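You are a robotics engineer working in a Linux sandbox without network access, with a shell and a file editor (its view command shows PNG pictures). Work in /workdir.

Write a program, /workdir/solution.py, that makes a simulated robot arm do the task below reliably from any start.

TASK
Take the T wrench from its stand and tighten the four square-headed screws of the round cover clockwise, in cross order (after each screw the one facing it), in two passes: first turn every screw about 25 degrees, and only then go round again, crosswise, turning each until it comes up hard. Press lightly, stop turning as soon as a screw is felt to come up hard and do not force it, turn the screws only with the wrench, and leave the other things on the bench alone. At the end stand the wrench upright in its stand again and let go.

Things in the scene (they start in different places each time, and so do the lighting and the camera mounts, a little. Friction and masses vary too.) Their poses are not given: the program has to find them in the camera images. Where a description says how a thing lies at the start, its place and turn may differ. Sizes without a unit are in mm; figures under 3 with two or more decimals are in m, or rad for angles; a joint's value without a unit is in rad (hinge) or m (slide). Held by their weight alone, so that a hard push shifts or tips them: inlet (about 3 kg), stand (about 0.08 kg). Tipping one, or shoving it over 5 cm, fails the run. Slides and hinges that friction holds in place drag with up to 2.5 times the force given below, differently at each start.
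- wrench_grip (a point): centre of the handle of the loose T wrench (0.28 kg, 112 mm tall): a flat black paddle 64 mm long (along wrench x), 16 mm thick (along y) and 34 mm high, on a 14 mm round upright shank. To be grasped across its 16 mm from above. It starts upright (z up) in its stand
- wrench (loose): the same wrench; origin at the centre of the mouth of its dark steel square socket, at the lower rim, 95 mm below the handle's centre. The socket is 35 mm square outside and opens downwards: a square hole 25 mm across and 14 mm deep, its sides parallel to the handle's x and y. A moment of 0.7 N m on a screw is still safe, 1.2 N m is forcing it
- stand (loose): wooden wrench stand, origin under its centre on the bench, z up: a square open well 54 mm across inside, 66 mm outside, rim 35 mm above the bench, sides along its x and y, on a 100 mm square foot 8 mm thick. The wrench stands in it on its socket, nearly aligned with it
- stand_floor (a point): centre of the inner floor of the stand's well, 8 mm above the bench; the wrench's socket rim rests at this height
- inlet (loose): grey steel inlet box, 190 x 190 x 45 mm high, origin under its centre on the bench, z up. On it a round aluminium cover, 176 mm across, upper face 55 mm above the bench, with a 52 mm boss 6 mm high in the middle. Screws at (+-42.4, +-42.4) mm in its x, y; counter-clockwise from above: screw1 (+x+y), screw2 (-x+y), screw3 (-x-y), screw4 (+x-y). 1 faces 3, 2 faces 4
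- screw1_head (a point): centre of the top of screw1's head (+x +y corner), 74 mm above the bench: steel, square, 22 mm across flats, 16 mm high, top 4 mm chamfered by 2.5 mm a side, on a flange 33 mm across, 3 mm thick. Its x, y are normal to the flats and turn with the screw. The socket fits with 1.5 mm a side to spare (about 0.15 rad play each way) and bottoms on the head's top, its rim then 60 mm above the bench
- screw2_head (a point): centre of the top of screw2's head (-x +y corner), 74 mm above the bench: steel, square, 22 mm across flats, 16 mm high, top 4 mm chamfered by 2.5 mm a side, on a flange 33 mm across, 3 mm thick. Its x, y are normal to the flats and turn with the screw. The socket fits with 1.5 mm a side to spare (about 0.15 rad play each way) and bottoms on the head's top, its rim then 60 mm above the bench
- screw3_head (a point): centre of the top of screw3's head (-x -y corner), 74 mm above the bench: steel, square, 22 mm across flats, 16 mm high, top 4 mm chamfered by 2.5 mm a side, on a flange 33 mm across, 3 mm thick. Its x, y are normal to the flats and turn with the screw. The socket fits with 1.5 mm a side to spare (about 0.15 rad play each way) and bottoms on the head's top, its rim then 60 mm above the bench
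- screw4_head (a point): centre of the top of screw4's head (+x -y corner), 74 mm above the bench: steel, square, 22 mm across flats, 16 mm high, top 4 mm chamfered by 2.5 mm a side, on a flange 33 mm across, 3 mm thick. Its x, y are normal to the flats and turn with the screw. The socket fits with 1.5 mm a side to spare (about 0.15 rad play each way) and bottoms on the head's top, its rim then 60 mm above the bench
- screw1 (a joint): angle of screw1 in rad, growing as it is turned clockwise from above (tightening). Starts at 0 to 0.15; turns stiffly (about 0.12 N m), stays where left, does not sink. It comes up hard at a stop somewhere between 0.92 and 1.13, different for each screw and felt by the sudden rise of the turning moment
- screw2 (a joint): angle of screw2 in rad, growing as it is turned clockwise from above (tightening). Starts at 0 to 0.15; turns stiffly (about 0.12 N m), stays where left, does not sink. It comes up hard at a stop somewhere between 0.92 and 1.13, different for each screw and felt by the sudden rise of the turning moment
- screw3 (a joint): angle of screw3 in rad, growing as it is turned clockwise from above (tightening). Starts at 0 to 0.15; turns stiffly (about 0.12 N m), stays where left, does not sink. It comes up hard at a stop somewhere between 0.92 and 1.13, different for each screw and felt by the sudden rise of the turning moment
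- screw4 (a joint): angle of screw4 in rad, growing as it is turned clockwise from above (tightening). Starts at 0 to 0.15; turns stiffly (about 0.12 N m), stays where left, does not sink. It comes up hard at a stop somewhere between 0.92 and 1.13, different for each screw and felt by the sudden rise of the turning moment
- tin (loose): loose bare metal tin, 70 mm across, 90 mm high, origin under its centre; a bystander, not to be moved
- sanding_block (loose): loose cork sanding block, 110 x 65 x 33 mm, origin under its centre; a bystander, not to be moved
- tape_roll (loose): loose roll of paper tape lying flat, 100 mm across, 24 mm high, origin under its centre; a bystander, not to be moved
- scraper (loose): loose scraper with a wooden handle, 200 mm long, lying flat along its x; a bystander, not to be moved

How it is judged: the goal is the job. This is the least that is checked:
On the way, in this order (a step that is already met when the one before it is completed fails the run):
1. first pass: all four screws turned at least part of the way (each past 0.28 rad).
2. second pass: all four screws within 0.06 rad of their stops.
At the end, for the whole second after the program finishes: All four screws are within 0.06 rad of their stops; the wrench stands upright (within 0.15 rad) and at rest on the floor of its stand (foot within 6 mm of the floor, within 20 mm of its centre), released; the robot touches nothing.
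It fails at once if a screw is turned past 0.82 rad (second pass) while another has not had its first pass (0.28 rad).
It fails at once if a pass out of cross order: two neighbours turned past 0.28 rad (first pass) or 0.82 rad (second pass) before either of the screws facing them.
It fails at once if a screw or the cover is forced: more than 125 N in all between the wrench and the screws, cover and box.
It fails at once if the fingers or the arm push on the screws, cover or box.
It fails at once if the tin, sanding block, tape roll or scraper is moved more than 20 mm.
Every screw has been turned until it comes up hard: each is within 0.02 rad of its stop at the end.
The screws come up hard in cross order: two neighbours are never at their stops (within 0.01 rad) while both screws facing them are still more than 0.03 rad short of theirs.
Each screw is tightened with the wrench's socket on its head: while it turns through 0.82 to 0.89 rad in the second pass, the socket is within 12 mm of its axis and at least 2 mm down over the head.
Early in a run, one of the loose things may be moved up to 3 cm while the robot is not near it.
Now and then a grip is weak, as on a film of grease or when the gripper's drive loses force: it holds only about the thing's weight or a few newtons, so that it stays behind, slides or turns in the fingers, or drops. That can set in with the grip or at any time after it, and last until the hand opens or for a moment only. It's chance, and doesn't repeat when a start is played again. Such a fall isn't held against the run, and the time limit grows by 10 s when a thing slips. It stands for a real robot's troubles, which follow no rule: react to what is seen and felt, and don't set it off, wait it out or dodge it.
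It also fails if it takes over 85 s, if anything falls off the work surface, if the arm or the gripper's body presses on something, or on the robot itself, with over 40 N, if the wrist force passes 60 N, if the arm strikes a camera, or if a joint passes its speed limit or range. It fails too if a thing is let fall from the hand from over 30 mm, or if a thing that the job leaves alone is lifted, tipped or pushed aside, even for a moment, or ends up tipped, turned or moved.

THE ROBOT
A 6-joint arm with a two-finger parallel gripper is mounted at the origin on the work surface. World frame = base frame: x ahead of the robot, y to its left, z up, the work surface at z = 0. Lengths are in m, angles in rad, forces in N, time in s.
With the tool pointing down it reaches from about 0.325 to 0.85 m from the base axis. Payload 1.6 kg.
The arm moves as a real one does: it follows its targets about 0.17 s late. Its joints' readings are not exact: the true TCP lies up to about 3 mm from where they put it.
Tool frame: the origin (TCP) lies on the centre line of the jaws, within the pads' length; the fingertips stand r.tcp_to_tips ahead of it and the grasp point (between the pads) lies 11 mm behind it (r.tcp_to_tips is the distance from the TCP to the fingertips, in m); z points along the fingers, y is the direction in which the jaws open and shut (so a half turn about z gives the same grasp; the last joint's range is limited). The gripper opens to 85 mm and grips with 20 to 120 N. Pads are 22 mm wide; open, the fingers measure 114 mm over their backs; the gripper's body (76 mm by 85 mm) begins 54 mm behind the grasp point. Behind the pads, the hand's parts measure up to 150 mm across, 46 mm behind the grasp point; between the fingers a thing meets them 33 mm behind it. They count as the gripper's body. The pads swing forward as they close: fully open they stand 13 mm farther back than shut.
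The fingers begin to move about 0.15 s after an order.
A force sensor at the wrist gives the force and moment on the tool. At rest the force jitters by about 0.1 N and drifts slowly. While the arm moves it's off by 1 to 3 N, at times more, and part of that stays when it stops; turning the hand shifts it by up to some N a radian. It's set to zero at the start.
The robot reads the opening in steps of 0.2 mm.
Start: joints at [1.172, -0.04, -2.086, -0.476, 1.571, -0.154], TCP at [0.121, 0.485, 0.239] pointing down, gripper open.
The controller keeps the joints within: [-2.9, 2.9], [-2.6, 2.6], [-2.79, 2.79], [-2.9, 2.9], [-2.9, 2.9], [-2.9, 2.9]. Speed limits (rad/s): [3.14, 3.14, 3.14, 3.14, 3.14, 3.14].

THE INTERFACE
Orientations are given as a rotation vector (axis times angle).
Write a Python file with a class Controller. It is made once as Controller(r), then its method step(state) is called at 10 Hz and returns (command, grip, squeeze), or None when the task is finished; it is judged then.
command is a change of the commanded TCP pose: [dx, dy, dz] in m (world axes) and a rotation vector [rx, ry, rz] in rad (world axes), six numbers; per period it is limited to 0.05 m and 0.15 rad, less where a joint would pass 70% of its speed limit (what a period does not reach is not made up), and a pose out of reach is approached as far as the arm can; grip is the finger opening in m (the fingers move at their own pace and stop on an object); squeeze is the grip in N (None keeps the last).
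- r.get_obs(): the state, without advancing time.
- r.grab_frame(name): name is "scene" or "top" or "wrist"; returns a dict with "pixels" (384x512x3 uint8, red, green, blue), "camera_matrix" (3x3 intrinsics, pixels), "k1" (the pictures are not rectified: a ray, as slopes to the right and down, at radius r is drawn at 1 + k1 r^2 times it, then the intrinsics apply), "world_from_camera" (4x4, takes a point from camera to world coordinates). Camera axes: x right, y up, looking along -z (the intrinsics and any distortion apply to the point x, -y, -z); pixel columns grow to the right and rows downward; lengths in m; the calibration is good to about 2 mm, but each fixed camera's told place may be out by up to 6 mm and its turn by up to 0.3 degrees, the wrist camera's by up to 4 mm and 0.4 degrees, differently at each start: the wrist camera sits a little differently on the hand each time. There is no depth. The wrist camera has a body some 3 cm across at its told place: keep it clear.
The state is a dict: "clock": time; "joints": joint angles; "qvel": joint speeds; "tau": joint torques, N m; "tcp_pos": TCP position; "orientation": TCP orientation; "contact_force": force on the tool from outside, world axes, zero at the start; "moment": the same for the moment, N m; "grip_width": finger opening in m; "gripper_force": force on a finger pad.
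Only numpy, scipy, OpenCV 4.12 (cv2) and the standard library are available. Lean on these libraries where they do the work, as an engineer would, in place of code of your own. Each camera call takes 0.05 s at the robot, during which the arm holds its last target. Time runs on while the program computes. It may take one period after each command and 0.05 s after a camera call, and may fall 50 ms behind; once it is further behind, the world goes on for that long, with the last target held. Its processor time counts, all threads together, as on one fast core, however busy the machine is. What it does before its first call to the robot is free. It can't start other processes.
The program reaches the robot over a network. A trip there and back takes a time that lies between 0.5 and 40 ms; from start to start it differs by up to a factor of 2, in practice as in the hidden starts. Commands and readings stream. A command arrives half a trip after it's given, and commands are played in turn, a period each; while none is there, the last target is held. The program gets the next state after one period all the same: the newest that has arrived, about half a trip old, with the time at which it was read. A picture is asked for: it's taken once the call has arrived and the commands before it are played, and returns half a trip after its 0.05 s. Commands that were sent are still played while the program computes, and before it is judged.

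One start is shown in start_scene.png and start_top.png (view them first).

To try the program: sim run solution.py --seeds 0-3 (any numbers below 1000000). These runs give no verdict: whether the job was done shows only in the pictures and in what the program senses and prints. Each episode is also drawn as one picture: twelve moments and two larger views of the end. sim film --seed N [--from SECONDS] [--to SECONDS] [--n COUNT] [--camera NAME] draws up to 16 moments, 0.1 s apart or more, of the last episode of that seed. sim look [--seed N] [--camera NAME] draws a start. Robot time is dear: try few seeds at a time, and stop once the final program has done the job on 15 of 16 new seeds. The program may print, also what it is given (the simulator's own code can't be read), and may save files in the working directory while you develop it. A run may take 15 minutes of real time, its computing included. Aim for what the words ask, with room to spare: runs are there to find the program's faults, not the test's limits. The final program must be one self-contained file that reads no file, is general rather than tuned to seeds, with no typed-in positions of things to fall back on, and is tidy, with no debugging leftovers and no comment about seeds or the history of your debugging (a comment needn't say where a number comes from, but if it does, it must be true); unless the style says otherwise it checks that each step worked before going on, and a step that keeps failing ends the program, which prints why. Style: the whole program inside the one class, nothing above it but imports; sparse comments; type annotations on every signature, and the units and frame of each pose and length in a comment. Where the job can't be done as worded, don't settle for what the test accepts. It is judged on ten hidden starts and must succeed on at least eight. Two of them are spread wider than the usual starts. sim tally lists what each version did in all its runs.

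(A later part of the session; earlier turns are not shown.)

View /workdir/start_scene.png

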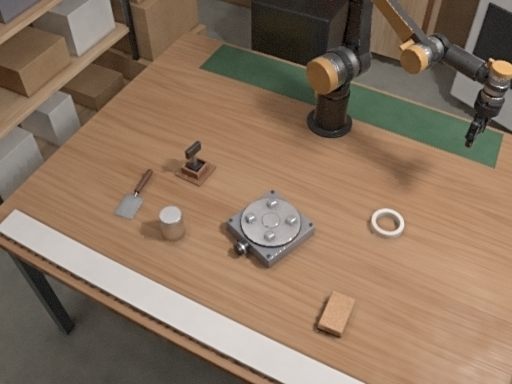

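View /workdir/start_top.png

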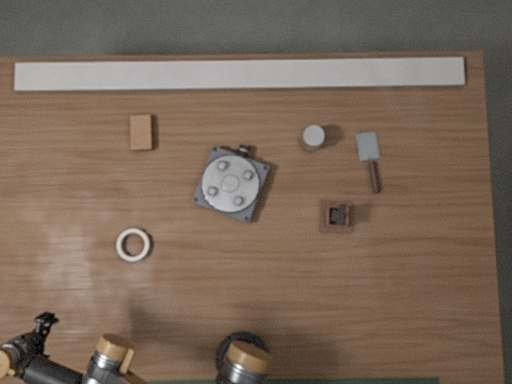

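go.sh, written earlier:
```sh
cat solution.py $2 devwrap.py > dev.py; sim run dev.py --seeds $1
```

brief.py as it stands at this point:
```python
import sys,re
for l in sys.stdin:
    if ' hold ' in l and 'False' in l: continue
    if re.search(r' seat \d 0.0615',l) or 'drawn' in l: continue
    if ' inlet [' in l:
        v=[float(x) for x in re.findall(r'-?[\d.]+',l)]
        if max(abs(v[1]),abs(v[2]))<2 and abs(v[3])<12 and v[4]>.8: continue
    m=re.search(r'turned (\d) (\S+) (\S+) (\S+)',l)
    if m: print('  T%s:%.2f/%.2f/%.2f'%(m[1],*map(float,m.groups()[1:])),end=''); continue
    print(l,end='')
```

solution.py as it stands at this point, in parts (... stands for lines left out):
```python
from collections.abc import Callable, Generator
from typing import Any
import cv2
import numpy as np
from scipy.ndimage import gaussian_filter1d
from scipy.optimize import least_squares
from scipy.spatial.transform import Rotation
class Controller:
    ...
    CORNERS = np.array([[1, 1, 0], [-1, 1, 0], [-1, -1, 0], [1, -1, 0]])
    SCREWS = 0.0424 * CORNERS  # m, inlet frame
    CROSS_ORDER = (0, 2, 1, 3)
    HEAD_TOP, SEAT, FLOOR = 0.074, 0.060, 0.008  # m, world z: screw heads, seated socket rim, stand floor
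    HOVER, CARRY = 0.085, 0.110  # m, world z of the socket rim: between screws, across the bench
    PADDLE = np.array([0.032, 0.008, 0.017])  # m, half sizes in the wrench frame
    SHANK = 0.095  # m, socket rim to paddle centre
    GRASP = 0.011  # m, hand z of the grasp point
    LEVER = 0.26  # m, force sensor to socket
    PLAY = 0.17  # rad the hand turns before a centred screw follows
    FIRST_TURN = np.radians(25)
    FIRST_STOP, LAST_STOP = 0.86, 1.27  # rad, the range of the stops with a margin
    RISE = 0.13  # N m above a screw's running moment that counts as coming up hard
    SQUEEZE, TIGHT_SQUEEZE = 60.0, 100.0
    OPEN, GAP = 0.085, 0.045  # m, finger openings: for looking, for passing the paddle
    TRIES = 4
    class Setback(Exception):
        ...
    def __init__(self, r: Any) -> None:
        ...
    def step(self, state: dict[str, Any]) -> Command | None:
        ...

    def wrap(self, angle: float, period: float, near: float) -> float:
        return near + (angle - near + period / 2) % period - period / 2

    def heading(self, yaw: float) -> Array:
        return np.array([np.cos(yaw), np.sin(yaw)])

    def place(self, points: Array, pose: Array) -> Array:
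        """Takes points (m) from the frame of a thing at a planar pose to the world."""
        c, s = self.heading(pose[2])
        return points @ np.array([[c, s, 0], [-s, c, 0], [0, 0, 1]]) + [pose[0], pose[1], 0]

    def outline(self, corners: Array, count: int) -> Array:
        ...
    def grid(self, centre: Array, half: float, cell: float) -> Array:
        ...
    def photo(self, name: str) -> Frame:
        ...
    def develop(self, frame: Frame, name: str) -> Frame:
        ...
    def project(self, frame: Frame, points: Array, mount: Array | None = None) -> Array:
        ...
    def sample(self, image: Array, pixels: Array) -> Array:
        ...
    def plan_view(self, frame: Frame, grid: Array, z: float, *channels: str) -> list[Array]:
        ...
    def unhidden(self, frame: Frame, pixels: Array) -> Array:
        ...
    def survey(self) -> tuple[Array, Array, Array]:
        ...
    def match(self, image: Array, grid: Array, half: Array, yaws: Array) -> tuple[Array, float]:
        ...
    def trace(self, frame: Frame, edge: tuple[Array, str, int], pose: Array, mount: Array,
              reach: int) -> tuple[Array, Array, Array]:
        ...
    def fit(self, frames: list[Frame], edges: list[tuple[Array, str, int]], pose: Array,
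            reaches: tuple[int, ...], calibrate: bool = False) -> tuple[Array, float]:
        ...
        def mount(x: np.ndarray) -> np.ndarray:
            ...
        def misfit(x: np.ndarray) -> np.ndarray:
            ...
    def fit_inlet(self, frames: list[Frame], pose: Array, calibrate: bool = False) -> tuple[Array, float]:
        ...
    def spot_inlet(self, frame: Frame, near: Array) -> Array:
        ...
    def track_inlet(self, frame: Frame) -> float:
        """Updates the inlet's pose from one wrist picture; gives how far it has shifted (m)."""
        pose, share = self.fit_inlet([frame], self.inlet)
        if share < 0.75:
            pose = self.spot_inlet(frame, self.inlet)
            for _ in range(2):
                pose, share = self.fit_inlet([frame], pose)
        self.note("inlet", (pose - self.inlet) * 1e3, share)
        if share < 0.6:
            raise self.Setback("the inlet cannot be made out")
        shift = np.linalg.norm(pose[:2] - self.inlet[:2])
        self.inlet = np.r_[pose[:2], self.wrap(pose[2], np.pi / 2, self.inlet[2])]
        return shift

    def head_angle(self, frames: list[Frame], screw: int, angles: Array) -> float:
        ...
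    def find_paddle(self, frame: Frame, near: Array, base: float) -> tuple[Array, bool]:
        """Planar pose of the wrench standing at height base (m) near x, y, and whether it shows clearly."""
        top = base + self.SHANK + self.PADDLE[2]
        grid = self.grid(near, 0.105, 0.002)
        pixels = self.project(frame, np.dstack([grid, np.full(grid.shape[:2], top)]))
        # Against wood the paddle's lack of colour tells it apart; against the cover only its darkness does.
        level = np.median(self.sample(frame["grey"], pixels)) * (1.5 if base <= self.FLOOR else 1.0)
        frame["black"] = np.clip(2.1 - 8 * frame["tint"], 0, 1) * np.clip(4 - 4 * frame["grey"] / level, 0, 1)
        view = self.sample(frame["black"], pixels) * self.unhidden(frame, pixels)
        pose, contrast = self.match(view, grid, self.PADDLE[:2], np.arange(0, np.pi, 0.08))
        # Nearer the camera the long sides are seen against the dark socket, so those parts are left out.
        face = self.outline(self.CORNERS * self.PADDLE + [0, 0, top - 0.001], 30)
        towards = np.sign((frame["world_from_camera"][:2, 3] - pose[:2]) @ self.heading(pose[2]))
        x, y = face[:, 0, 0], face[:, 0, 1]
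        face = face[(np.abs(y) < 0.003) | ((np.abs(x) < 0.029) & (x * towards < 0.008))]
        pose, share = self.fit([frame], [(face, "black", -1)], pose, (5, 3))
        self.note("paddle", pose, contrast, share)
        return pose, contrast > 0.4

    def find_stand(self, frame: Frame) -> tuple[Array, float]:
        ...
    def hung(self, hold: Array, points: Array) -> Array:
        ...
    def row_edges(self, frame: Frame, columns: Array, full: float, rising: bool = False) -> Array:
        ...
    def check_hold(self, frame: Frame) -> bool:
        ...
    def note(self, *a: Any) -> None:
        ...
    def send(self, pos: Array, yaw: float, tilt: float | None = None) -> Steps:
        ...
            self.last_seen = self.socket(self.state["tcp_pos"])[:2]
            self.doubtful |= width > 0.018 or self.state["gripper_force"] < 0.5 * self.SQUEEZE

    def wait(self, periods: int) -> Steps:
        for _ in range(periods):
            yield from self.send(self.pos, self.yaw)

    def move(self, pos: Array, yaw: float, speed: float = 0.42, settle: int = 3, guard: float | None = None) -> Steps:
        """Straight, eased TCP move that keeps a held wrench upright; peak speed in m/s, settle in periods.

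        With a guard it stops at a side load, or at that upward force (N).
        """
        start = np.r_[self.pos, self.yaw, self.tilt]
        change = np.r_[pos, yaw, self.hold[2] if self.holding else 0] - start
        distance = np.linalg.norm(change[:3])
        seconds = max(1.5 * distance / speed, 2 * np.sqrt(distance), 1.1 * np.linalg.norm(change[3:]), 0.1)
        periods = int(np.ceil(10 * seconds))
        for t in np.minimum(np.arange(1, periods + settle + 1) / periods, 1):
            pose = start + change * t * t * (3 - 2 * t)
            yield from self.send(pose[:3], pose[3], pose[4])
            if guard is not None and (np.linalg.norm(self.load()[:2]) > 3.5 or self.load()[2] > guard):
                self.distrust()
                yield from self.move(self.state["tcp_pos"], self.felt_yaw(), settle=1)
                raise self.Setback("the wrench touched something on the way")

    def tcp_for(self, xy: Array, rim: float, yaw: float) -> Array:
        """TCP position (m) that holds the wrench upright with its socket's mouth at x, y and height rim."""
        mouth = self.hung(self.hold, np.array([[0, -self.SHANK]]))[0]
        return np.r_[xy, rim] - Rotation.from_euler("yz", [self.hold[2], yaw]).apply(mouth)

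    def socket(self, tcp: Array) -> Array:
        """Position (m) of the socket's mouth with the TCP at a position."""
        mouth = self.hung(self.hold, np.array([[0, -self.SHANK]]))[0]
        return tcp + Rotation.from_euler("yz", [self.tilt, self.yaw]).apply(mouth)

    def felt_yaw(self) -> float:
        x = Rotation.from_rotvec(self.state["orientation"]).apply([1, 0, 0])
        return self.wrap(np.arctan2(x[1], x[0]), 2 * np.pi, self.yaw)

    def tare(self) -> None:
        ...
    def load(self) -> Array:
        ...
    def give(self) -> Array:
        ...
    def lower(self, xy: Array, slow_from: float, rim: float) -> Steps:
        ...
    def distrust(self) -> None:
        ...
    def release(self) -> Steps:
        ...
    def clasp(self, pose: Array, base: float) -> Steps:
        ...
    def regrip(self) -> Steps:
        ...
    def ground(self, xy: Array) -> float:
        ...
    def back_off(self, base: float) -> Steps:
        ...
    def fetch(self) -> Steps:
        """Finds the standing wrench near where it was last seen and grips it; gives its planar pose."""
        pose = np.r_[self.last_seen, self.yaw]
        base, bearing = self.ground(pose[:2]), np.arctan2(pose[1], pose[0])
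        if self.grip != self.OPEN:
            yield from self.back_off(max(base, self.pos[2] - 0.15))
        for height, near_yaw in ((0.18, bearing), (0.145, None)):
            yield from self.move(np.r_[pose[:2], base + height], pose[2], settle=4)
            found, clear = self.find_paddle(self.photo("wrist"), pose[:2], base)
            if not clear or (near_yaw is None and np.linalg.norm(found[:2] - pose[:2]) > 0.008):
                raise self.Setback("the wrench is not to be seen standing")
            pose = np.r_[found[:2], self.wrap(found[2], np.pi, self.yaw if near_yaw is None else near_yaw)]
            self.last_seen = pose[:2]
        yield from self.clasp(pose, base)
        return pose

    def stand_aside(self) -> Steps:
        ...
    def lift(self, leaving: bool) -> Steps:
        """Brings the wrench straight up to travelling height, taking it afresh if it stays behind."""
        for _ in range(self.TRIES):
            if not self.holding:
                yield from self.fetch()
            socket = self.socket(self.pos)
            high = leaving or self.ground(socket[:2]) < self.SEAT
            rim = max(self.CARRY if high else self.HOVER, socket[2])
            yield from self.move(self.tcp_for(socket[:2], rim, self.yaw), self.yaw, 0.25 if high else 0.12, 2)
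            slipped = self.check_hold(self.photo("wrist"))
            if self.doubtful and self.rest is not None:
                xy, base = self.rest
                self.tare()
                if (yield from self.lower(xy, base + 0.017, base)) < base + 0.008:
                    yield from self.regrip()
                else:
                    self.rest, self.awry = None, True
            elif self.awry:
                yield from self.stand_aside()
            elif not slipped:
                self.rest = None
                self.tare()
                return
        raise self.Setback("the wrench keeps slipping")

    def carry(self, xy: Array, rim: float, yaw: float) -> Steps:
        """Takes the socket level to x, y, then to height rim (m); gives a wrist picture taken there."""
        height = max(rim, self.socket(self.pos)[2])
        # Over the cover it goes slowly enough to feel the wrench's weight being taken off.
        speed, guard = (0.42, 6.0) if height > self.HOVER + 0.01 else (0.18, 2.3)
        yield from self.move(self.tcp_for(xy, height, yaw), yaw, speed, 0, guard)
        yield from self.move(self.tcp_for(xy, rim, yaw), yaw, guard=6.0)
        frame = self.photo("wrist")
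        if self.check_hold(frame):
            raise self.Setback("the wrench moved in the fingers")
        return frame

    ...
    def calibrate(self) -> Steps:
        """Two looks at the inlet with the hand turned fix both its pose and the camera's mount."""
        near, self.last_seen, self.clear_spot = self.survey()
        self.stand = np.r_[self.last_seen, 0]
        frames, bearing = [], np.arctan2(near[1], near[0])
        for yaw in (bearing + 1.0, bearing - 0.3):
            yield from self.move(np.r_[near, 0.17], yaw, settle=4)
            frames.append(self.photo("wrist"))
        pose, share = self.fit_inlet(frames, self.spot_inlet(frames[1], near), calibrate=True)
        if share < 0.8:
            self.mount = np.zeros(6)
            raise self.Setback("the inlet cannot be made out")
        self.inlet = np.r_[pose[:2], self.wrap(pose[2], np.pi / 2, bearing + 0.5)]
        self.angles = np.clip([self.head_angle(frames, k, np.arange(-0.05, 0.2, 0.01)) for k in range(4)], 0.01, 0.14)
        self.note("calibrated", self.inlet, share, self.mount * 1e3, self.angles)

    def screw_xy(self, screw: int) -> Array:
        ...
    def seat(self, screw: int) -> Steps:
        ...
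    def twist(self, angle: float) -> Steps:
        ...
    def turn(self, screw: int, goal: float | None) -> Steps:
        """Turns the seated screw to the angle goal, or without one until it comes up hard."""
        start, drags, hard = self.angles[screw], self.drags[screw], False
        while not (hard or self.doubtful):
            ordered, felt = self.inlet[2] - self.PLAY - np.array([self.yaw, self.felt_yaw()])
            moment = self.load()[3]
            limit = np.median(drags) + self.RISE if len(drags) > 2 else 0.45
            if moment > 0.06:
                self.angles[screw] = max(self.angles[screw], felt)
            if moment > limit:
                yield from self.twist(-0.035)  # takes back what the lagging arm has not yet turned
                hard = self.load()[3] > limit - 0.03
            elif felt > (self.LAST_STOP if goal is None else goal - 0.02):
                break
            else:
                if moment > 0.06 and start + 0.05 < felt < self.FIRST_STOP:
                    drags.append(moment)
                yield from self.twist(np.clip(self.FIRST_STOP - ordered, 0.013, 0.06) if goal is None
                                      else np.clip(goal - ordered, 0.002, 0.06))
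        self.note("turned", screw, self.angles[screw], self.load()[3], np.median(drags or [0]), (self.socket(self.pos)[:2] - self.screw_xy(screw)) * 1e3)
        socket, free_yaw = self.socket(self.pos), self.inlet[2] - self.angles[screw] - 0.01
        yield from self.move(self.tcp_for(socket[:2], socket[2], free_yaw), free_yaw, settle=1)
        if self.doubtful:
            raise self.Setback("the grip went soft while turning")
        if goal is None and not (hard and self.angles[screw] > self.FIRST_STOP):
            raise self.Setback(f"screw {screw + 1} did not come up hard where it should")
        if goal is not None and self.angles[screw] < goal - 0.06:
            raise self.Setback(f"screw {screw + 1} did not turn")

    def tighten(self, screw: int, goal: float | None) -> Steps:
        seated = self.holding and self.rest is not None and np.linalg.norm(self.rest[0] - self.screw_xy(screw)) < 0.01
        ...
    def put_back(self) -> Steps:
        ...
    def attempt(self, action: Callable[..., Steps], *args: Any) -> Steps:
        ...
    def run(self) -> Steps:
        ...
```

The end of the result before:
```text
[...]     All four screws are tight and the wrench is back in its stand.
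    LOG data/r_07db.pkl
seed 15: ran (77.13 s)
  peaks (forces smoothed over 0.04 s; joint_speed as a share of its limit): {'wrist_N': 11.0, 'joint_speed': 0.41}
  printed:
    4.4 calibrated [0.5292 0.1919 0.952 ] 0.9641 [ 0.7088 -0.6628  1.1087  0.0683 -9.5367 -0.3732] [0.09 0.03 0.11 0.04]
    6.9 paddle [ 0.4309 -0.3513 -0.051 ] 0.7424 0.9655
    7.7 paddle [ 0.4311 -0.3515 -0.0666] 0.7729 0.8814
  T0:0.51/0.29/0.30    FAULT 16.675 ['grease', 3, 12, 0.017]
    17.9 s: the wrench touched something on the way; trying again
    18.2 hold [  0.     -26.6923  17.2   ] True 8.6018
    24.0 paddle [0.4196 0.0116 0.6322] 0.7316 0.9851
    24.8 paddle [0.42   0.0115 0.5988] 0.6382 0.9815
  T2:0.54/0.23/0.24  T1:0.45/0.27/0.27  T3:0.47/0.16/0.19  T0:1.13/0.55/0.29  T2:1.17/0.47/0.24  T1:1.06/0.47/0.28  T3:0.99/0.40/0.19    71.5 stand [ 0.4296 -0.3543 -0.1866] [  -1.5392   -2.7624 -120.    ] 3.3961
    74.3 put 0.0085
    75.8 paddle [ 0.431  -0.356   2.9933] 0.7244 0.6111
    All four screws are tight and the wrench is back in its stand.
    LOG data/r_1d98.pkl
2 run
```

```bash
cd /workdir; cat > t12.py <<'E'
import pickle,numpy as np,cv2,sys
from solution import *
np.set_printoptions(precision=2,suppress=True,linewidth=200)
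c=Controller(None); c.note=lambda *a:None
for nm in sys.argv[1:]:
    L,F=pickle.load(open(f'data/r_{nm}.pkl','rb')); c.mount=F[-1][4]; c.holding=False
    f=[np.linalg.norm(s['contact_force']) for s,*_ in L]; i=np.argmax(f); q=[abs(s['qvel']).max() for s,*_ in L]; j=np.argmax(q)
    print(nm,'F',round(f[i],1),L[i][0]['clock'],L[i][3],'| qv',L[j][0]['qvel'],L[j][3],'| Mz',max(s['moment'][2] for s,*_ in L).round(2))
    fs=[c.develop(F[i][2],'wrist') for i in (3,4)]
    near=F[3][3]['tcp_pos']; p,q=c.fit_inlet(fs,c.spot_inlet(fs[1],near),True); p[2]=c.wrap(p[2],np.pi/2,np.arctan2(near[1],near[0])+.5); c.inlet=p.copy()
    c.holding=True; R=[]
    for fr in F:
        if fr[5] and np.linalg.norm(fr[3]['tcp_pos'][:2]-p[:2])<.08:
            f=c.develop(fr[2],'wrist'); c.track_inlet(f)
            vis=[c.unhidden(f,c.project(f,np.r_[c.screw_xy(k),.074])+[0,12]) for k in range(4)]
            R.append([fr[0]]+[c.head_angle([f],k,np.arange(-.1,1.3,.01)) if vis[k] else np.nan for k in range(4)])
    print(np.array(R).T,(c.inlet-p)*1e3)
E
python3 t12.py 07e0 f4ba eb8c 1d98
```

```text
07e0 F 9.2 40.4917 attempt/tighten/turn/twist/send | qv [-0.81 -0.11 -0.13 -0.01  0.02 -2.07] attempt/put_back/carry/move/send | Mz 0.51
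[[13.11 16.56 17.72 21.17 22.22 25.68 26.82 30.27 31.33 35.78 36.93 41.99 43.14 48.3  49.45 55.  ]
 [  nan   nan  0.49  0.49  0.48  0.47  0.47   nan   nan   nan  0.94  0.94  0.97  0.94   nan   nan]
 [  nan   nan  0.08   nan   nan   nan   nan   nan   nan   nan   nan   nan   nan   nan   nan   nan]
 [  nan  0.04   nan   nan  0.42  0.41   nan   nan  0.42  0.45   nan   nan  1.    0.99   nan  1.05]
 [ 0.09  0.09  0.1   0.11  0.09  0.09   nan   nan  0.54  0.55  0.56  0.55  0.57  0.55   nan   nan]] [ 0.64  0.43 -5.84]
f4ba F 8.3 51.6083 attempt/tighten/turn/twist/send | qv [-0.47 -0.34 -0.35 -0.02  0.01 -1.39] attempt/tighten/seat/carry/move/send | Mz 0.41
[[12.31 15.77 16.92 20.37 21.43 24.88 26.03 29.48 30.53 34.99 36.14 41.   42.15 47.3  48.46 54.21]
 [  nan   nan  0.39  0.4   0.45  0.47  0.41   nan   nan   nan  0.95  0.97  0.95  0.95   nan   nan]
 [  nan   nan  0.07   nan   nan   nan   nan   nan   nan   nan   nan   nan   nan   nan   nan   nan]
 [  nan  0.09   nan   nan  0.47  0.47   nan   nan  0.47  0.51   nan   nan  1.01  1.02   nan  1.04]
 [ 0.05  0.05  0.09  0.06  0.05  0.04   nan   nan  0.46  0.48  0.44  0.42  0.45  0.47   nan   nan]] [-0.26  0.86  0.8 ]
eb8c F 19.8 62.0 attempt/put_back/lift/fetch/back_off/release/wait/send | qv [-0.    0.   -0.   -0.    0.    1.27] attempt/calibrate/move/send | Mz 0.46
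[[17.14 20.7  22.25 25.71 26.96 30.42 31.97 35.52 36.77 42.02 43.48 49.13 50.38 55.14 56.69 61.35 66.61]
 [  nan   nan  0.49  0.47  0.49  0.51  0.49  0.44   nan   nan  1.05  1.06  1.04  1.05  1.01   nan   nan]
 [  nan   nan  0.15   nan   nan   nan   nan   nan   nan  0.55  0.53   nan   nan   nan   nan   nan   nan]
 [  nan  0.04   nan   nan  0.43  0.45   nan   nan  0.47  0.51   nan   nan  1.09  1.1    nan  1.11   nan]
 [-0.03 -0.02  0.02  0.01 -0.    0.01   nan   nan  0.41  0.43  0.44  0.41  0.4   0.41   nan   nan   nan]] [-0.89  0.83 -0.26]
1d98 F 10.6 74.275 attempt/put_back/back_off/release/wait/send | qv [-0.    0.    0.    0.    0.    1.28] attempt/calibrate/move/send | Mz 0.54
[[13.22 16.68 18.23 29.03 32.59 33.84 37.29 38.75 42.3  43.55 49.01 50.56 56.31 57.66 62.72 64.17 68.82]
 [  nan   nan  0.47  0.44  0.47  0.47  0.49  0.44   nan   nan   nan  1.01  1.04  1.05  1.07   nan   nan]
 [  nan   nan   nan  0.04   nan   nan   nan   nan   nan   nan   nan   nan   nan   nan   nan   nan   nan]
 [  nan  0.13  0.14   nan   nan  0.53  0.51   nan   nan  0.5   0.5    nan   nan  1.11  1.11   nan   nan]
 [ 0.05  0.05  0.04  0.04  0.02  0.05  0.04   nan   nan  0.45  0.43  0.44  0.43  0.44  0.44   nan   nan]] [-0.59  0.39  3.88]
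```

```bash
cd /workdir; python3 - <<'E'
s=open('solution.py').read()
def rep(a,b):
    global s
    assert s.count(a)==1,a
    s=s.replace(a,b)
def between(a,b,new):
    global s
    i=s.index(a); j=s.index(b,i) if b else len(s)
    s=s[:i]+new+s[j:]
rep("PLAY = 0.17","PLAY = 0.19")
between("    def move(","    def tcp_for",'''    def move(self, pos: Array, yaw: float, speed: float = 0.42, settle: int = 3, guard: float | None = None) -> Steps:
        """Eased TCP move, round the base, that keeps a held wrench upright; peak speed in m/s, settle in periods.

        With a guard it stops at a side load, or at that upward force (N).
        """
        start = np.r_[np.hypot(*self.pos[:2]), self.bearing(self.pos), self.pos[2], self.yaw, self.tilt]
        change = np.r_[np.hypot(*pos[:2]), self.bearing(pos), pos[2], yaw, self.hold[2] if self.holding else 0] - start
        distance = np.linalg.norm(pos - self.pos)
        seconds = max(1.5 * distance / speed, 2 * np.sqrt(distance), 1.1 * np.linalg.norm(change[3:]),
                      0.9 * abs(change[3] - change[1]), 0.1)
        periods = int(np.ceil(10 * seconds))
        for t in np.minimum(np.arange(1, periods + settle + 1) / periods, 1):
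            radius, bearing, z, next_yaw, tilt = start + change * t * t * (3 - 2 * t)
            yield from self.send(np.r_[radius * self.heading(bearing), z], next_yaw, tilt)
            if guard is not None and (np.linalg.norm(self.load()[:2]) > 3.5 or self.load()[2] > guard):
                self.distrust()
                yield from self.move(self.state["tcp_pos"], self.felt_yaw(), settle=1)
                raise self.Setback("the wrench touched something on the way")

    def look(self) -> Steps:
        """Gives a wrist picture; if the arm has fallen short of its orders, first takes stock of where it is."""
        if np.linalg.norm(self.state["tcp_pos"] - self.pos) > 0.005 or abs(self.felt_yaw() - self.yaw) > 0.03:
            yield from self.wait(5)
            self.pos, self.yaw = self.state["tcp_pos"].copy(), self.felt_yaw()
            self.note("RESYNC")
        return self.photo("wrist")

''')
rep("""    def place(self""","""    def bearing(self, point: Array) -> float:
        return np.arctan2(point[1], point[0])

    def place(self""")
rep("base, bearing = self.ground(pose[:2]), np.arctan2(pose[1], pose[0])","base = self.ground(pose[:2])")
rep("((0.18, bearing), (0.145, None))","((0.18, self.bearing(pose)), (0.145, None))")
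rep("""found, clear = self.find_paddle(self.photo("wrist"), pose[:2], base)""","""found, clear = self.find_paddle((yield from self.look()), pose[:2], base)""")
rep("[], np.arctan2(near[1], near[0])","[], self.bearing(near)")
rep("""frames.append(self.photo("wrist"))""","""frames.append((yield from self.look()))""")
rep("self.lower(xy, base + 0.017, base)","self.lower(xy, base + 0.037 + self.hold[1], base)")
between("        yield from self.move(self.tcp_for(xy, rim, yaw), yaw, guard=6.0)","    # The job",'''        if height > rim + 0.005:
            self.expect_hold(self.photo("wrist"))
        yield from self.move(self.tcp_for(xy, rim, yaw), yaw, guard=6.0)
        frame = yield from self.look()
        self.expect_hold(frame)
        return frame

''')
rep("""    def carry(""","""    def expect_hold(self, frame: Frame) -> None:
        if self.check_hold(frame):
            raise self.Setback("the wrench moved in the fingers")

    def carry(""")
rep("""            raise self.Setback(f"screw {screw + 1} did not turn")
""","""            raise self.Setback(f"screw {screw + 1} did not turn")
        if hard:
            print(f"Screw {screw + 1} came up hard at {self.angles[screw]:.2f} rad, {moment:.2f} N m.")
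""")
open('src.py','w').write(s)
E
cat > build.py <<'E'
import re
s=open('src.py').read()
s=re.sub(r'    def note\(.*\n        pass\n\n','',s)
s=''.join(l for l in s.splitlines(True) if 'self.note(' not in l and 'self.dbg' not in l)
s=s.replace('pose, share = self.fit([frame], [(face','pose, _ = self.fit([frame], [(face')
open('solution.py','w').write(s)
E
python3 build.py; sed -i 's/cat solution.py/cat src.py/' go.sh; sed -i "s/if ' hold ' in l and 'False' in l: continue/if ' hold ' in l and 'False' in l or 'came up hard at' in l: continue/" brief.py
cat > f2.py <<'E'

Clean = Controller
class Controller(Clean):
    def seat(s, k):
        if not hasattr(s, 'done'):
            s.done = 1; s.inlet += [.02, -.022, .08]; s.stand += [-.02, .022, .1]
        return super().seat(k)
E
bash go.sh 16 f2.py > o.txt;  python3 brief.py < o.txt; bash go.sh 17-19 > o.txt;  python3 brief.py < o.txt; cat solution.py
```

```text
seed 16: ran (65.32 s)
  peaks (forces smoothed over 0.04 s; joint_speed as a share of its limit): {'wrist_N': 6.88, 'joint_speed': 0.41}
  printed:
    5.0 calibrated [0.651  0.0747 1.3342] 0.9679 [0.0002 0.1922 1.3216 4.0118 0.5692 0.1669] [0.06 0.13 0.09 0.11]
    6.6 paddle [ 0.6238 -0.2185  0.4877] 0.6614 0.5208
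    7.8 paddle [ 0.6248 -0.2202  0.4017] 0.7395 0.9677
    12.4 inlet [-20.4142  21.6282 -81.188 ] 1.0
  T0:0.49/0.21/0.24  T2:0.52/0.14/0.15  T1:0.56/0.22/0.22  T3:0.54/0.15/0.17  T0:1.09/0.47/0.24  T2:1.14/0.42/0.15  T1:1.04/0.43/0.23  T3:0.97/0.40/0.17    59.5 stand [ 0.629  -0.2214  0.3417] [  24.1863  -23.2384 -160.    ] 3.9165
    62.5 put 0.008
    64.0 paddle [ 0.6295 -0.2219  0.3467] 0.7364 0.9851
    All four screws are tight and the wrench is back in its stand.
    LOG data/r_3309.pkl
1 run
seed 17: ran (65.03 s)
  peaks (forces smoothed over 0.04 s; joint_speed as a share of its limit): {'wrist_N': 8.1, 'joint_speed': 0.51}
  printed:
    4.7 calibrated [ 0.5544  0.0475 -0.0464] 0.9577 [ 1.0075 -3.3175 -0.1851  0.2668  5.041   2.459 ] [0.07 0.03 0.05 0.13]
    6.6 paddle [ 0.4705 -0.3309  0.1422] 0.7492 0.9254
    7.4 paddle [ 0.4706 -0.3313  0.1289] 0.7514 0.9104
  T0:0.50/0.29/0.29  T2:0.48/0.32/0.32  T1:0.46/0.30/0.30  T3:0.56/0.21/0.22  T0:0.98/0.52/0.28  T2:1.03/0.48/0.31  T1:1.09/0.54/0.31  T3:1.13/0.47/0.22    59.3 stand [ 0.4693 -0.3284  0.0889] [ -1.2625   2.8993 -40.    ] 3.5473
    62.2 put 0.008
    63.7 paddle [ 0.4704 -0.3289  0.0781] 0.7763 0.9701
    All four screws are tight and the wrench is back in its stand.
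    LOG data/r_3a33.pkl
seed 18: ran (63.73 s)
  peaks (forces smoothed over 0.04 s; joint_speed as a share of its limit): {'wrist_N': 10.32, 'joint_speed': 0.41}
  printed:
    4.6 calibrated [0.5769 0.1311 0.9806] 0.9339 [-1.6464  1.0309  0.7134  1.1243 -1.5488 -0.4171] [0.09 0.08 0.09 0.05]
    6.2 paddle [ 0.5858 -0.1777  0.1508] 0.6976 0.8209
    7.0 paddle [ 0.5863 -0.1779  0.1452] 0.7072 0.7576
  T0:0.52/0.22/0.24  T2:0.52/0.19/0.19  T1:0.51/0.22/0.22  T3:0.47/0.27/0.27  T0:1.09/0.46/0.25  T2:1.14/0.43/0.19  T1:1.03/0.45/0.22  T3:0.98/0.46/0.26    58.0 stand [ 0.5861 -0.1759  0.0652] [ -0.1302   1.9958 -80.    ] 3.452
    60.9 put 0.008
    62.4 paddle [ 0.587  -0.1754  0.0669] 0.7644 0.7761
    All four screws are tight and the wrench is back in its stand.
    LOG data/r_b028.pkl
seed 19: ran (65.22 s)
  peaks (forces smoothed over 0.04 s; joint_speed as a share of its limit): {'wrist_N': 8.13, 'joint_speed': 0.41}
  printed:
    4.8 calibrated [0.6141 0.0934 0.7651] 0.932 [ 1.0885  0.3637  3.1074 -5.5135 -1.4789 -1.0111] [0.14 0.07 0.1  0.03]
    6.7 paddle [ 0.5189 -0.2547 -0.0133] 0.7611 0.9851
    7.5 paddle [ 0.5189 -0.2546 -0.0173] 0.7638 0.9375
  T0:0.57/0.22/0.23    17.5 inlet [ 2.4472  0.3397 -0.4491] 0.9539
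  T2:0.53/0.26/0.28  T1:0.50/0.28/0.30  T3:0.46/0.18/0.19  T0:1.08/0.47/0.23    39.1 inlet [2.3137 0.1959 6.0262] 0.9478
  T2:1.14/0.46/0.28  T1:1.08/0.54/0.30    53.0 inlet [ -0.5207   1.9229 -38.351 ] 0.9333
  T3:0.97/0.42/0.19    59.5 stand [ 0.52   -0.2576  0.0227] [ 1.0679 -2.9765 40.    ] 3.3691
    62.4 put 0.008
    63.9 paddle [ 0.5214 -0.2578  0.0122] 0.7753 0.9841
    All four screws are tight and the wrench is back in its stand.
    LOG data/r_522d.pkl
3 run
from collections.abc import Callable, Generator
from typing import Any

import cv2
import numpy as np
from scipy.ndimage import gaussian_filter1d
from scipy.optimize import least_squares
from scipy.spatial.transform import Rotation


class Controller:
    """Tightens the four cover screws crosswise, in two passes, with the T wrench.

    Lengths are in m, angles in rad, forces in N, moments in N m. Positions are in the world frame unless
    a comment says otherwise. A planar pose is (x, y, yaw) in the world frame. The hand frame has its
    origin at the TCP, x towards the wrist camera and z up along the fingers.
    """

    Array = np.ndarray
    Frame = dict[str, Any]
    Command = tuple[np.ndarray, float, float]
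    Steps = Generator[Command, None, Any]

    CORNERS = np.array([[1, 1, 0], [-1, 1, 0], [-1, -1, 0], [1, -1, 0]])
    SCREWS = 0.0424 * CORNERS  # m, inlet frame
    CROSS_ORDER = (0, 2, 1, 3)
    HEAD_TOP, SEAT, FLOOR = 0.074, 0.060, 0.008  # m, world z: screw heads, seated socket rim, stand floor
    HOVER, CARRY = 0.085, 0.110  # m, world z of the socket rim: between screws, across the bench
    PADDLE = np.array([0.032, 0.008, 0.017])  # m, half sizes in the wrench frame
    SHANK = 0.095  # m, socket rim to paddle centre
    GRASP = 0.011  # m, hand z of the grasp point
    LEVER = 0.26  # m, force sensor to socket
    PLAY = 0.19  # rad the hand turns before a centred screw follows
    FIRST_TURN = np.radians(25)
    FIRST_STOP, LAST_STOP = 0.86, 1.27  # rad, the range of the stops with a margin
    RISE = 0.13  # N m above a screw's running moment that counts as coming up hard
    SQUEEZE, TIGHT_SQUEEZE = 60.0, 100.0
    OPEN, GAP = 0.085, 0.045  # m, finger openings: for looking, for passing the paddle
    TRIES = 4

    class Setback(Exception):
        """A step did not work and may be tried again."""

    def __init__(self, r: Any) -> None:
        self.r = r
        self.state: dict[str, Any] = {}
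        self.pos, self.yaw, self.tilt = np.zeros(3), 0.0, 0.0  # commanded TCP; tilt is about the hand's y
        self.grip = self.OPEN  # m, commanded opening
        self.mount = np.zeros(6)  # wrist camera correction in its own frame: shift m, rotation vector rad
        self.eye_in_hand = np.eye(4)  # told wrist camera pose, hand frame
        self.inlet, self.stand = np.zeros(3), np.zeros(3)  # planar poses
        self.angles = np.zeros(4)  # rad, screws, clockwise from the inlet's axes
        self.drags: list[list[float]] = [[], [], [], []]  # moments felt while each screw ran freely
        self.clear_spot = np.zeros(2)  # x, y of bare bench near the inlet
        self.hold = np.zeros(3)  # paddle centre from the grasp point (hand x, z in m) and pitch in rad
        self.holding = False
        self.doubtful = False  # the grip has slipped or gone soft since the fingers last closed
        self.awry = False  # the wrench hangs too badly to be aimed
        self.rest: tuple[np.ndarray, float] | None = None  # x, y and height of the support the wrench is on
        self.last_seen = np.zeros(2)  # x, y of the wrench
        self.zero = np.zeros(6)  # force and moment with the wrench hanging free
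        self.script = self.run()

    def step(self, state: dict[str, Any]) -> Command | None:
        self.state = state
        try:
            return next(self.script, None)
        except self.Setback as error:
            print(f"Stopped: {error}")
            return None

    # Geometry

    def wrap(self, angle: float, period: float, near: float) -> float:
        return near + (angle - near + period / 2) % period - period / 2

    def heading(self, yaw: float) -> Array:
        return np.array([np.cos(yaw), np.sin(yaw)])

    def bearing(self, point: Array) -> float:
        return np.arctan2(point[1], point[0])

    def place(self, points: Array, pose: Array) -> Array:
        """Takes points (m) from the frame of a thing at a planar pose to the world."""
        c, s = self.heading(pose[2])
        return points @ np.array([[c, s, 0], [-s, c, 0], [0, 0, 1]]) + [pose[0], pose[1], 0]

    def outline(self, corners: Array, count: int) -> Array:
        """Samples a polygon (m, any frame): pairs of a point and a point just further along its side."""
        start, side = corners[:, None], (np.roll(corners, -1, 0) - corners)[:, None]
        points = start + side * (0.08 + 0.84 * (np.arange(count)[:, None] + 0.5) / count)
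        return np.stack([points, points + 0.01 * side], -2).reshape(-1, 2, 3)

    def grid(self, centre: Array, half: float, cell: float) -> Array:
        """Square of x, y points (m); x grows along the rows."""
        offsets = np.arange(-round(half / cell), round(half / cell) + 1) * cell
        return np.stack(np.meshgrid(centre[0] + offsets, centre[1] + offsets), -1)

    # Cameras

    def photo(self, name: str) -> Frame:
        return self.develop(self.r.grab_frame(name), name)

    def develop(self, frame: Frame, name: str) -> Frame:
        rgb = cv2.GaussianBlur(frame["pixels"].astype(np.float32), (0, 0), 0.7)
        grey = rgb @ np.full(3, 1 / 3, np.float32)
        tint = (rgb[..., 0] - rgb[..., 2]) / (grey + 8)
        return dict(frame, name=name, rgb=rgb, grey=grey, tint=tint, holding=self.holding)

    def project(self, frame: Frame, points: Array, mount: Array | None = None) -> Array:
        """World points (m) to pixel columns and rows."""
        turn, eye = frame["world_from_camera"][:3, :3], frame["world_from_camera"][:3, 3]
        if frame["name"] == "wrist":
            mount = self.mount if mount is None else mount
            turn, eye = turn @ cv2.Rodrigues(mount[3:])[0], eye + turn @ mount[:3]
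        local = (points - eye) @ turn
        ray = local[..., :2] / local[..., 2:] * [-1, 1]
        ray = ray * (1 + frame["k1"] * np.minimum(ray[..., :1] ** 2 + ray[..., 1:] ** 2, 1.5))
        return ray * np.diag(frame["camera_matrix"])[:2] + frame["camera_matrix"][:2, 2]

    def sample(self, image: Array, pixels: Array) -> Array:
        return cv2.remap(image, pixels.astype(np.float32), None, cv2.INTER_LINEAR, borderMode=cv2.BORDER_REPLICATE)

    def plan_view(self, frame: Frame, grid: Array, z: float, *channels: str) -> list[Array]:
        """Resamples image channels onto a world grid at height z (m)."""
        pixels = self.project(frame, np.dstack([grid, np.full(grid.shape[:2], z)]))
        return [self.sample(frame[channel], pixels) for channel in channels]

    def unhidden(self, frame: Frame, pixels: Array) -> Array:
        """Which pixels of a wrist picture are clear of its border, the fingers and the held wrench."""
        u, v = np.abs(pixels[..., 0] - 247), pixels[..., 1]
        lowest = np.where(u < 45, 170, np.minimum(225 + 0.3 * u, 300)) if frame["holding"] else np.where(u < 65, 335, 240)
        return (u < 240) & (v > 5) & (v < lowest)

    # Finding things

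    def survey(self) -> tuple[Array, Array, Array]:
        """Rough x, y (m) of the inlet, the standing wrench and a clear patch of bench, from the fixed cameras."""
        top, scene, cell = self.photo("top"), self.photo("scene"), 0.005
        grid = np.stack(np.meshgrid(np.arange(0.15, 0.87, cell), np.arange(-0.7, 0.7, cell)), -1)
        cells, reach = grid.reshape(-1, 2), np.linalg.norm(grid, axis=-1)

        tint, = self.plan_view(top, grid, 0.05, "tint")
        radius = np.linalg.norm(self.grid(np.zeros(2), 0.165, cell), axis=-1)
        disc, band = radius < 0.09, (radius > 0.135) & (radius < 0.165)
        greyness = np.clip(2 - 3 * tint / np.median(tint), 0, 1)
        inlet = cells[cv2.filter2D(greyness, -1, disc / disc.sum() - band / band.sum()).argmax()]
        from_inlet = np.linalg.norm(grid - inlet, axis=-1)

        score = (from_inlet > 0.135) * (reach > 0.28)
        for frame, z in ((top, 0.03), (top, 0.11), (scene, 0.105)):
            tint, grey = self.plan_view(frame, grid, z, "tint", "grey")
            black = np.clip(2 - 2.5 * tint / np.median(tint), 0, 1) * np.clip(3 - 3 * grey / np.median(grey), 0, 1)
            score = score * np.maximum(cv2.GaussianBlur(black, (0, 0), 2.4) - cv2.blur(black, (29, 29)), 0)

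        tint, grey = self.plan_view(top, grid, 0.0, "tint", "grey")
        bare = (np.abs(grey / (cv2.medianBlur(grey.astype(np.uint8), 31) + 0.5) - 1) < 0.15) & (tint > 0.2)
        bare = cv2.morphologyEx(bare.astype(np.uint8), cv2.MORPH_CLOSE, np.ones((2, 2), np.uint8))
        room = np.minimum(cell * cv2.distanceTransform(bare, cv2.DIST_L2, 5), 0.12)
        return inlet, cells[score.argmax()], cells[(room - 0.15 * from_inlet - (np.abs(reach - 0.55) > 0.17)).argmax()]

    def match(self, image: Array, grid: Array, half: Array, yaws: Array) -> tuple[Array, float]:
        """Planar pose and contrast of the best bright rectangle of the given half sizes (m) in a plan view."""
        patch = self.grid(np.zeros(2), np.hypot(*half) + 0.008, grid[0, 1, 0] - grid[0, 0, 0])
        best, pose, margin = -np.inf, np.zeros(3), len(patch) // 2
        for yaw in yaws:
            c, s = self.heading(yaw)
            out = (np.abs(patch @ [[c, -s], [s, c]]) - half).max(-1)
            inner, outer = (out < 0) & (out > -0.008), (out > 0) & (out < 0.008)
            kernel = (inner / inner.sum() - 0.7 * outer / outer.sum()).astype(np.float32)
            _, score, _, (column, row) = cv2.minMaxLoc(cv2.matchTemplate(image, kernel, cv2.TM_CCORR))
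            if score > best:
                best, pose = score, np.r_[grid[row + margin, column + margin], yaw]
        return pose, best

    def trace(self, frame: Frame, edge: tuple[Array, str, int], pose: Array, mount: Array,
              reach: int) -> tuple[Array, Array, Array]:
        """Searches across a convex outline for steps: model points (m), the pixels found, outward normals."""
        model, channel, sign = edge
        world = self.place(model, pose)
        pixels = self.project(frame, world, mount)
        at, along = pixels[:, 0], pixels[:, 1] - pixels[:, 0]
        normal = along[:, ::-1] * [1, -1] / np.linalg.norm(along, axis=1, keepdims=True)
        normal *= np.sign((normal * (at - at.mean(0))).sum(1, keepdims=True))
        offsets = np.arange(-reach - 1, reach + 1.1, 0.5)
        profile = self.sample(frame[channel], at[:, None] + normal[:, None] * offsets[:, None])
        slope = sign * (profile[:, 2:] - profile[:, :-2])
        peak = slope[:, 1:-1].argmax(1) + 1
        a, b, c = (slope[np.arange(len(peak)), peak + k] for k in (-1, 0, 1))
        shift = offsets[peak + 1] + 0.25 * np.clip((a - c) / np.minimum(a - 2 * b + c, -1e-6), -2, 2)
        good = (b > 0.3 * np.median(b)) & self.unhidden(frame, at)
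        if channel == "tint":  # where a grey side wall shows, the colour does not change at the top edge
            good &= np.cross(world[:, 1] - world[:, 0], frame["world_from_camera"][:3, 3] - world[:, 0])[:, 2] > 0
        return model[good, 0], (at + normal * shift[:, None])[good], normal[good]

    def fit(self, frames: list[Frame], edges: list[tuple[Array, str, int]], pose: Array,
            reaches: tuple[int, ...], calibrate: bool = False) -> tuple[Array, float]:
        """Fits a planar pose, and if asked the camera mount, to edges; also gives the share that fit."""
        first = 3 + len(edges)
        x = np.r_[pose, np.zeros(len(edges)), self.mount if calibrate else []]
        spread = np.r_[np.full(len(edges), 0.3), np.full(len(x) - first, 0.003)]

        def mount(x: np.ndarray) -> np.ndarray:
            return x[first:] if calibrate else self.mount

        def misfit(x: np.ndarray) -> np.ndarray:
            gaps = [((self.project(frame, self.place(points, x), mount(x)) - at) * normal).sum(1) + x[3 + k]
                    for frame, k, points, at, normal in found]
< truncated lines 259-420 >
...aw, tilt)
            if guard is not None and (np.linalg.norm(self.load()[:2]) > 3.5 or self.load()[2] > guard):
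                self.distrust()
                yield from self.move(self.state["tcp_pos"], self.felt_yaw(), settle=1)
                raise self.Setback("the wrench touched something on the way")

    def look(self) -> Steps:
        """Gives a wrist picture; if the arm has fallen short of its orders, first takes stock of where it is."""
        if np.linalg.norm(self.state["tcp_pos"] - self.pos) > 0.005 or abs(self.felt_yaw() - self.yaw) > 0.03:
            yield from self.wait(5)
            self.pos, self.yaw = self.state["tcp_pos"].copy(), self.felt_yaw()
        return self.photo("wrist")

    def tcp_for(self, xy: Array, rim: float, yaw: float) -> Array:
        """TCP position (m) that holds the wrench upright with its socket's mouth at x, y and height rim."""
        mouth = self.hung(self.hold, np.array([[0, -self.SHANK]]))[0]
        return np.r_[xy, rim] - Rotation.from_euler("yz", [self.hold[2], yaw]).apply(mouth)

    def socket(self, tcp: Array) -> Array:
        """Position (m) of the socket's mouth with the TCP at a position."""
        mouth = self.hung(self.hold, np.array([[0, -self.SHANK]]))[0]
        return tcp + Rotation.from_euler("yz", [self.tilt, self.yaw]).apply(mouth)

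    def felt_yaw(self) -> float:
        x = Rotation.from_rotvec(self.state["orientation"]).apply([1, 0, 0])
        return self.wrap(np.arctan2(x[1], x[0]), 2 * np.pi, self.yaw)

    def tare(self) -> None:
        self.zero = np.r_[self.state["contact_force"], self.state["moment"]]

    def load(self) -> Array:
        """Load on the socket: world force x, y, z and moment about z. The moments show side forces most finely."""
        wrench = np.r_[self.state["contact_force"], self.state["moment"]] - self.zero
        return np.array([-wrench[4] / self.LEVER, wrench[3] / self.LEVER, wrench[2], wrench[5]])

    def give(self) -> Array:
        """A TCP step (m) that eases the force on the socket."""
        force, slack = self.load()[:3], np.array([0.8, 0.8, 3.0])
        return np.clip((force - np.clip(force, -slack, slack)) * [5e-5, 5e-5, 2e-5], -5e-4, 5e-4)

    def lower(self, xy: Array, slow_from: float, rim: float) -> Steps:
        """Lowers the socket at x, y until it touches or reaches height rim; gives the height reached (m)."""
        yield from self.move(self.tcp_for(xy, min(slow_from, self.socket(self.pos)[2]), self.yaw), self.yaw, 0.12, 0)
        for _ in range(50):
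            left = self.socket(self.pos)[2] - rim
            if self.load()[2] > 4.5:
                break
            if left < 1e-5 and self.socket(self.state["tcp_pos"])[2] < rim + 0.0015:
                return rim
            yield from self.send(self.pos + np.r_[self.give()[:2], -np.clip(left, 0, 0.0015)], self.yaw)
        touch = self.state["tcp_pos"]
        yield from self.send(np.r_[self.pos[:2], touch[2] + 0.0005], self.yaw)
        return self.socket(touch)[2]

    # Handling the wrench

    def distrust(self) -> None:
        """An unexpected touch puts the grip in doubt; another means the wrench must be stood down."""
        self.awry, self.doubtful = self.doubtful, True

    def release(self) -> Steps:
        self.holding, self.doubtful, self.awry, self.grip = False, False, False, self.GAP
        yield from self.wait(4)

    def clasp(self, pose: Array, base: float) -> Steps:
        """With the fingers open, grips the wrench standing at a planar pose on height base (m)."""
        height, self.grip = base + self.SHANK - self.GRASP, self.GAP
        yield from self.move(np.r_[pose[:2], height], pose[2], 0.15)
        self.grip = 0.0
        yield from self.wait(6)
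        if abs(self.state["grip_width"] - 2 * self.PADDLE[1]) > 0.003:
            raise self.Setback("the fingers did not close on the paddle")
        self.pos = self.state["tcp_pos"].copy()
        self.hold, self.holding, self.rest = np.array([0, height - self.pos[2], 0]), True, (pose[:2], base)

    def regrip(self) -> Steps:
        """Lets go of the wrench where it rests and takes it afresh."""
        xy, base = self.rest
        yield from self.release()
        yield from self.clasp(np.r_[xy, self.yaw], base)

    def ground(self, xy: Array) -> float:
        """Height (m) at which a wrench standing at x, y has its socket's rim."""
        if np.linalg.norm(xy - self.inlet[:2]) < 0.11:
            return self.SEAT
        return self.FLOOR if np.linalg.norm(xy - self.stand[:2]) < 0.06 else 0.0

    def back_off(self, base: float) -> Steps:
        """Lets go and rises clear of a wrench standing on height base (m)."""
        yield from self.release()
        yield from self.move(np.r_[self.pos[:2], base + 0.15], self.yaw, settle=0)
        self.grip = self.OPEN

    def fetch(self) -> Steps:
        """Finds the standing wrench near where it was last seen and grips it; gives its planar pose."""
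        pose = np.r_[self.last_seen, self.yaw]
        base = self.ground(pose[:2])
        if self.grip != self.OPEN:
            yield from self.back_off(max(base, self.pos[2] - 0.15))
        for height, near_yaw in ((0.18, self.bearing(pose)), (0.145, None)):
            yield from self.move(np.r_[pose[:2], base + height], pose[2], settle=4)
            found, clear = self.find_paddle((yield from self.look()), pose[:2], base)
            if not clear or (near_yaw is None and np.linalg.norm(found[:2] - pose[:2]) > 0.008):
                raise self.Setback("the wrench is not to be seen standing")
            pose = np.r_[found[:2], self.wrap(found[2], np.pi, self.yaw if near_yaw is None else near_yaw)]
            self.last_seen = pose[:2]
        yield from self.clasp(pose, base)
        return pose

    def stand_aside(self) -> Steps:
        """Stands a badly hanging wrench on the bare bench, where it rights itself, and lets go."""
        self.hold = np.array([0, -0.03, 0])
        yield from self.move(np.r_[self.pos[:2], self.tcp_for(self.clear_spot, self.CARRY, 0)[2]], self.yaw, 0.15, 0)
        yield from self.move(self.tcp_for(self.clear_spot, self.CARRY, self.yaw), self.yaw, 0.3, 0)
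        yield from self.move(self.tcp_for(self.clear_spot, 0.014, self.yaw), self.yaw, 0.25)
        self.tare()
        yield from self.lower(self.clear_spot, 0.01, -0.04)
        yield from self.back_off(0.0)

    def lift(self, leaving: bool) -> Steps:
        """Brings the wrench straight up to travelling height, taking it afresh if it stays behind."""
        for _ in range(self.TRIES):
            if not self.holding:
                yield from self.fetch()
            socket = self.socket(self.pos)
            high = leaving or self.ground(socket[:2]) < self.SEAT
            rim = max(self.CARRY if high else self.HOVER, socket[2])
            yield from self.move(self.tcp_for(socket[:2], rim, self.yaw), self.yaw, 0.25 if high else 0.12, 2)
            slipped = self.check_hold(self.photo("wrist"))
            if self.doubtful and self.rest is not None:
                xy, base = self.rest
                self.tare()
                if (yield from self.lower(xy, base + 0.037 + self.hold[1], base)) < base + 0.008:
                    yield from self.regrip()
                else:
                    self.rest, self.awry = None, True
            elif self.awry:
                yield from self.stand_aside()
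            elif not slipped:
                self.rest = None
                self.tare()
                return
        raise self.Setback("the wrench keeps slipping")

    def expect_hold(self, frame: Frame) -> None:
        if self.check_hold(frame):
            raise self.Setback("the wrench moved in the fingers")

    def carry(self, xy: Array, rim: float, yaw: float) -> Steps:
        """Takes the socket level to x, y, then to height rim (m); gives a wrist picture taken there."""
        height = max(rim, self.socket(self.pos)[2])
        # Over the cover it goes slowly enough to feel the wrench's weight being taken off.
        speed, guard = (0.42, 6.0) if height > self.HOVER + 0.01 else (0.18, 2.3)
        yield from self.move(self.tcp_for(xy, height, yaw), yaw, speed, 0, guard)
        if height > rim + 0.005:
            self.expect_hold(self.photo("wrist"))
        yield from self.move(self.tcp_for(xy, rim, yaw), yaw, guard=6.0)
        frame = yield from self.look()
        self.expect_hold(frame)
        return frame

    # The job

    def calibrate(self) -> Steps:
        """Two looks at the inlet with the hand turned fix both its pose and the camera's mount."""
        near, self.last_seen, self.clear_spot = self.survey()
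        self.stand = np.r_[self.last_seen, 0]
        frames, bearing = [], self.bearing(near)
        for yaw in (bearing + 1.0, bearing - 0.3):
            yield from self.move(np.r_[near, 0.17], yaw, settle=4)
            frames.append((yield from self.look()))
        pose, share = self.fit_inlet(frames, self.spot_inlet(frames[1], near), calibrate=True)
        if share < 0.8:
            self.mount = np.zeros(6)
            raise self.Setback("the inlet cannot be made out")
        self.inlet = np.r_[pose[:2], self.wrap(pose[2], np.pi / 2, bearing + 0.5)]
        self.angles = np.clip([self.head_angle(frames, k, np.arange(-0.05, 0.2, 0.01)) for k in range(4)], 0.01, 0.14)

    def screw_xy(self, screw: int) -> Array:
        return self.place(self.SCREWS[screw], self.inlet)[:2]

    def seat(self, screw: int) -> Steps:
        """Puts the socket over a screw's head, with a sound grip on the wrench."""
        yield from self.lift(leaving=False)
        for _ in range(self.TRIES):
            frame = yield from self.carry(self.screw_xy(screw), self.HOVER, self.inlet[2] - self.angles[screw])
            if self.track_inlet(frame) < 0.003:
                break
        self.tare()
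        rim = yield from self.lower(self.screw_xy(screw), self.HEAD_TOP + 0.003, self.SEAT + 0.0015)
        if rim > self.SEAT + 0.009:
            self.distrust()
            raise self.Setback(f"the socket does not go over screw {screw + 1}")
        self.rest = self.screw_xy(screw), self.SEAT
        if self.doubtful or rim > self.SEAT + 0.004:
            yield from self.regrip()

    def twist(self, angle: float) -> Steps:
        """One period of turning clockwise by an angle about the socket, yielding to side loads."""
        origin = np.zeros(2)
        swing = self.tcp_for(origin, 0, self.yaw - angle) - self.tcp_for(origin, 0, self.yaw)
        yield from self.send(self.pos + swing + self.give(), self.yaw - angle)

    def turn(self, screw: int, goal: float | None) -> Steps:
        """Turns the seated screw to the angle goal, or without one until it comes up hard."""
        start, drags, hard = self.angles[screw], self.drags[screw], False
        while not (hard or self.doubtful):
            ordered, felt = self.inlet[2] - self.PLAY - np.array([self.yaw, self.felt_yaw()])
            moment = self.load()[3]
            limit = np.median(drags) + self.RISE if len(drags) > 2 else 0.45
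            if moment > 0.06:
                self.angles[screw] = max(self.angles[screw], felt)
            if moment > limit:
                yield from self.twist(-0.035)  # takes back what the lagging arm has not yet turned
                hard = self.load()[3] > limit - 0.03
            elif felt > (self.LAST_STOP if goal is None else goal - 0.02):
                break
            else:
                if moment > 0.06 and start + 0.05 < felt < self.FIRST_STOP:
                    drags.append(moment)
                yield from self.twist(np.clip(self.FIRST_STOP - ordered, 0.013, 0.06) if goal is None
                                      else np.clip(goal - ordered, 0.002, 0.06))
        socket, free_yaw = self.socket(self.pos), self.inlet[2] - self.angles[screw] - 0.01
        yield from self.move(self.tcp_for(socket[:2], socket[2], free_yaw), free_yaw, settle=1)
        if self.doubtful:
            raise self.Setback("the grip went soft while turning")
        if goal is None and not (hard and self.angles[screw] > self.FIRST_STOP):
            raise self.Setback(f"screw {screw + 1} did not come up hard where it should")
        if goal is not None and self.angles[screw] < goal - 0.06:
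            raise self.Setback(f"screw {screw + 1} did not turn")
        if hard:
            print(f"Screw {screw + 1} came up hard at {self.angles[screw]:.2f} rad, {moment:.2f} N m.")

    def tighten(self, screw: int, goal: float | None) -> Steps:
        seated = self.holding and self.rest is not None and np.linalg.norm(self.rest[0] - self.screw_xy(screw)) < 0.01
        if seated and self.doubtful and self.socket(self.pos)[2] < self.HEAD_TOP - 0.005:
            yield from self.regrip()
        else:
            yield from self.seat(screw)
        yield from self.turn(screw, goal)

    def put_back(self) -> Steps:
        yield from self.lift(leaving=True)
        frame = yield from self.carry(self.stand[:2] - 0.06 * self.heading(self.stand[2]), self.CARRY, self.stand[2])
        pose, strength = self.find_stand(frame)
        if strength < 2.0:
            raise self.Setback("the stand cannot be made out")
        self.stand = pose
        yield from self.carry(pose[:2], 0.05, pose[2])
        self.tare()
        rim = yield from self.lower(pose[:2], self.FLOOR + 0.009, self.FLOOR - 0.002)
        if rim > self.FLOOR + 0.015:
            raise self.Setback("the socket does not go into the stand")
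        yield from self.back_off(self.FLOOR)
        yield from self.wait(5)
        paddle, clear = self.find_paddle(self.photo("wrist"), pose[:2], self.FLOOR)
        if not clear or np.linalg.norm(paddle[:2] - pose[:2]) > 0.012:
            raise self.Setback("the wrench does not stand upright in its stand")

    def attempt(self, action: Callable[..., Steps], *args: Any) -> Steps:
        for _ in range(self.TRIES - 1):
            try:
                return (yield from action(*args))
            except self.Setback as error:
                print(f"{self.state['clock']:.1f} s: {error}; trying again")
        return (yield from action(*args))

    def run(self) -> Steps:
        self.pos, self.yaw = self.state["tcp_pos"].copy(), self.felt_yaw()
        hand = np.eye(4)
        hand[:3, :3] = Rotation.from_rotvec(self.state["orientation"]).as_matrix() * [1, -1, -1]
        hand[:3, 3] = self.pos
        self.eye_in_hand = np.linalg.solve(hand, self.photo("wrist")["world_from_camera"])
        yield from self.attempt(self.calibrate)
        self.stand = yield from self.attempt(self.fetch)
        for goals in (self.angles + self.FIRST_TURN, [None] * 4):
            for screw in self.CROSS_ORDER:
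                yield from self.attempt(self.tighten, screw, goals[screw])
        yield from self.attempt(self.put_back)
        print("All four screws are tight and the wrench is back in its stand.")
```

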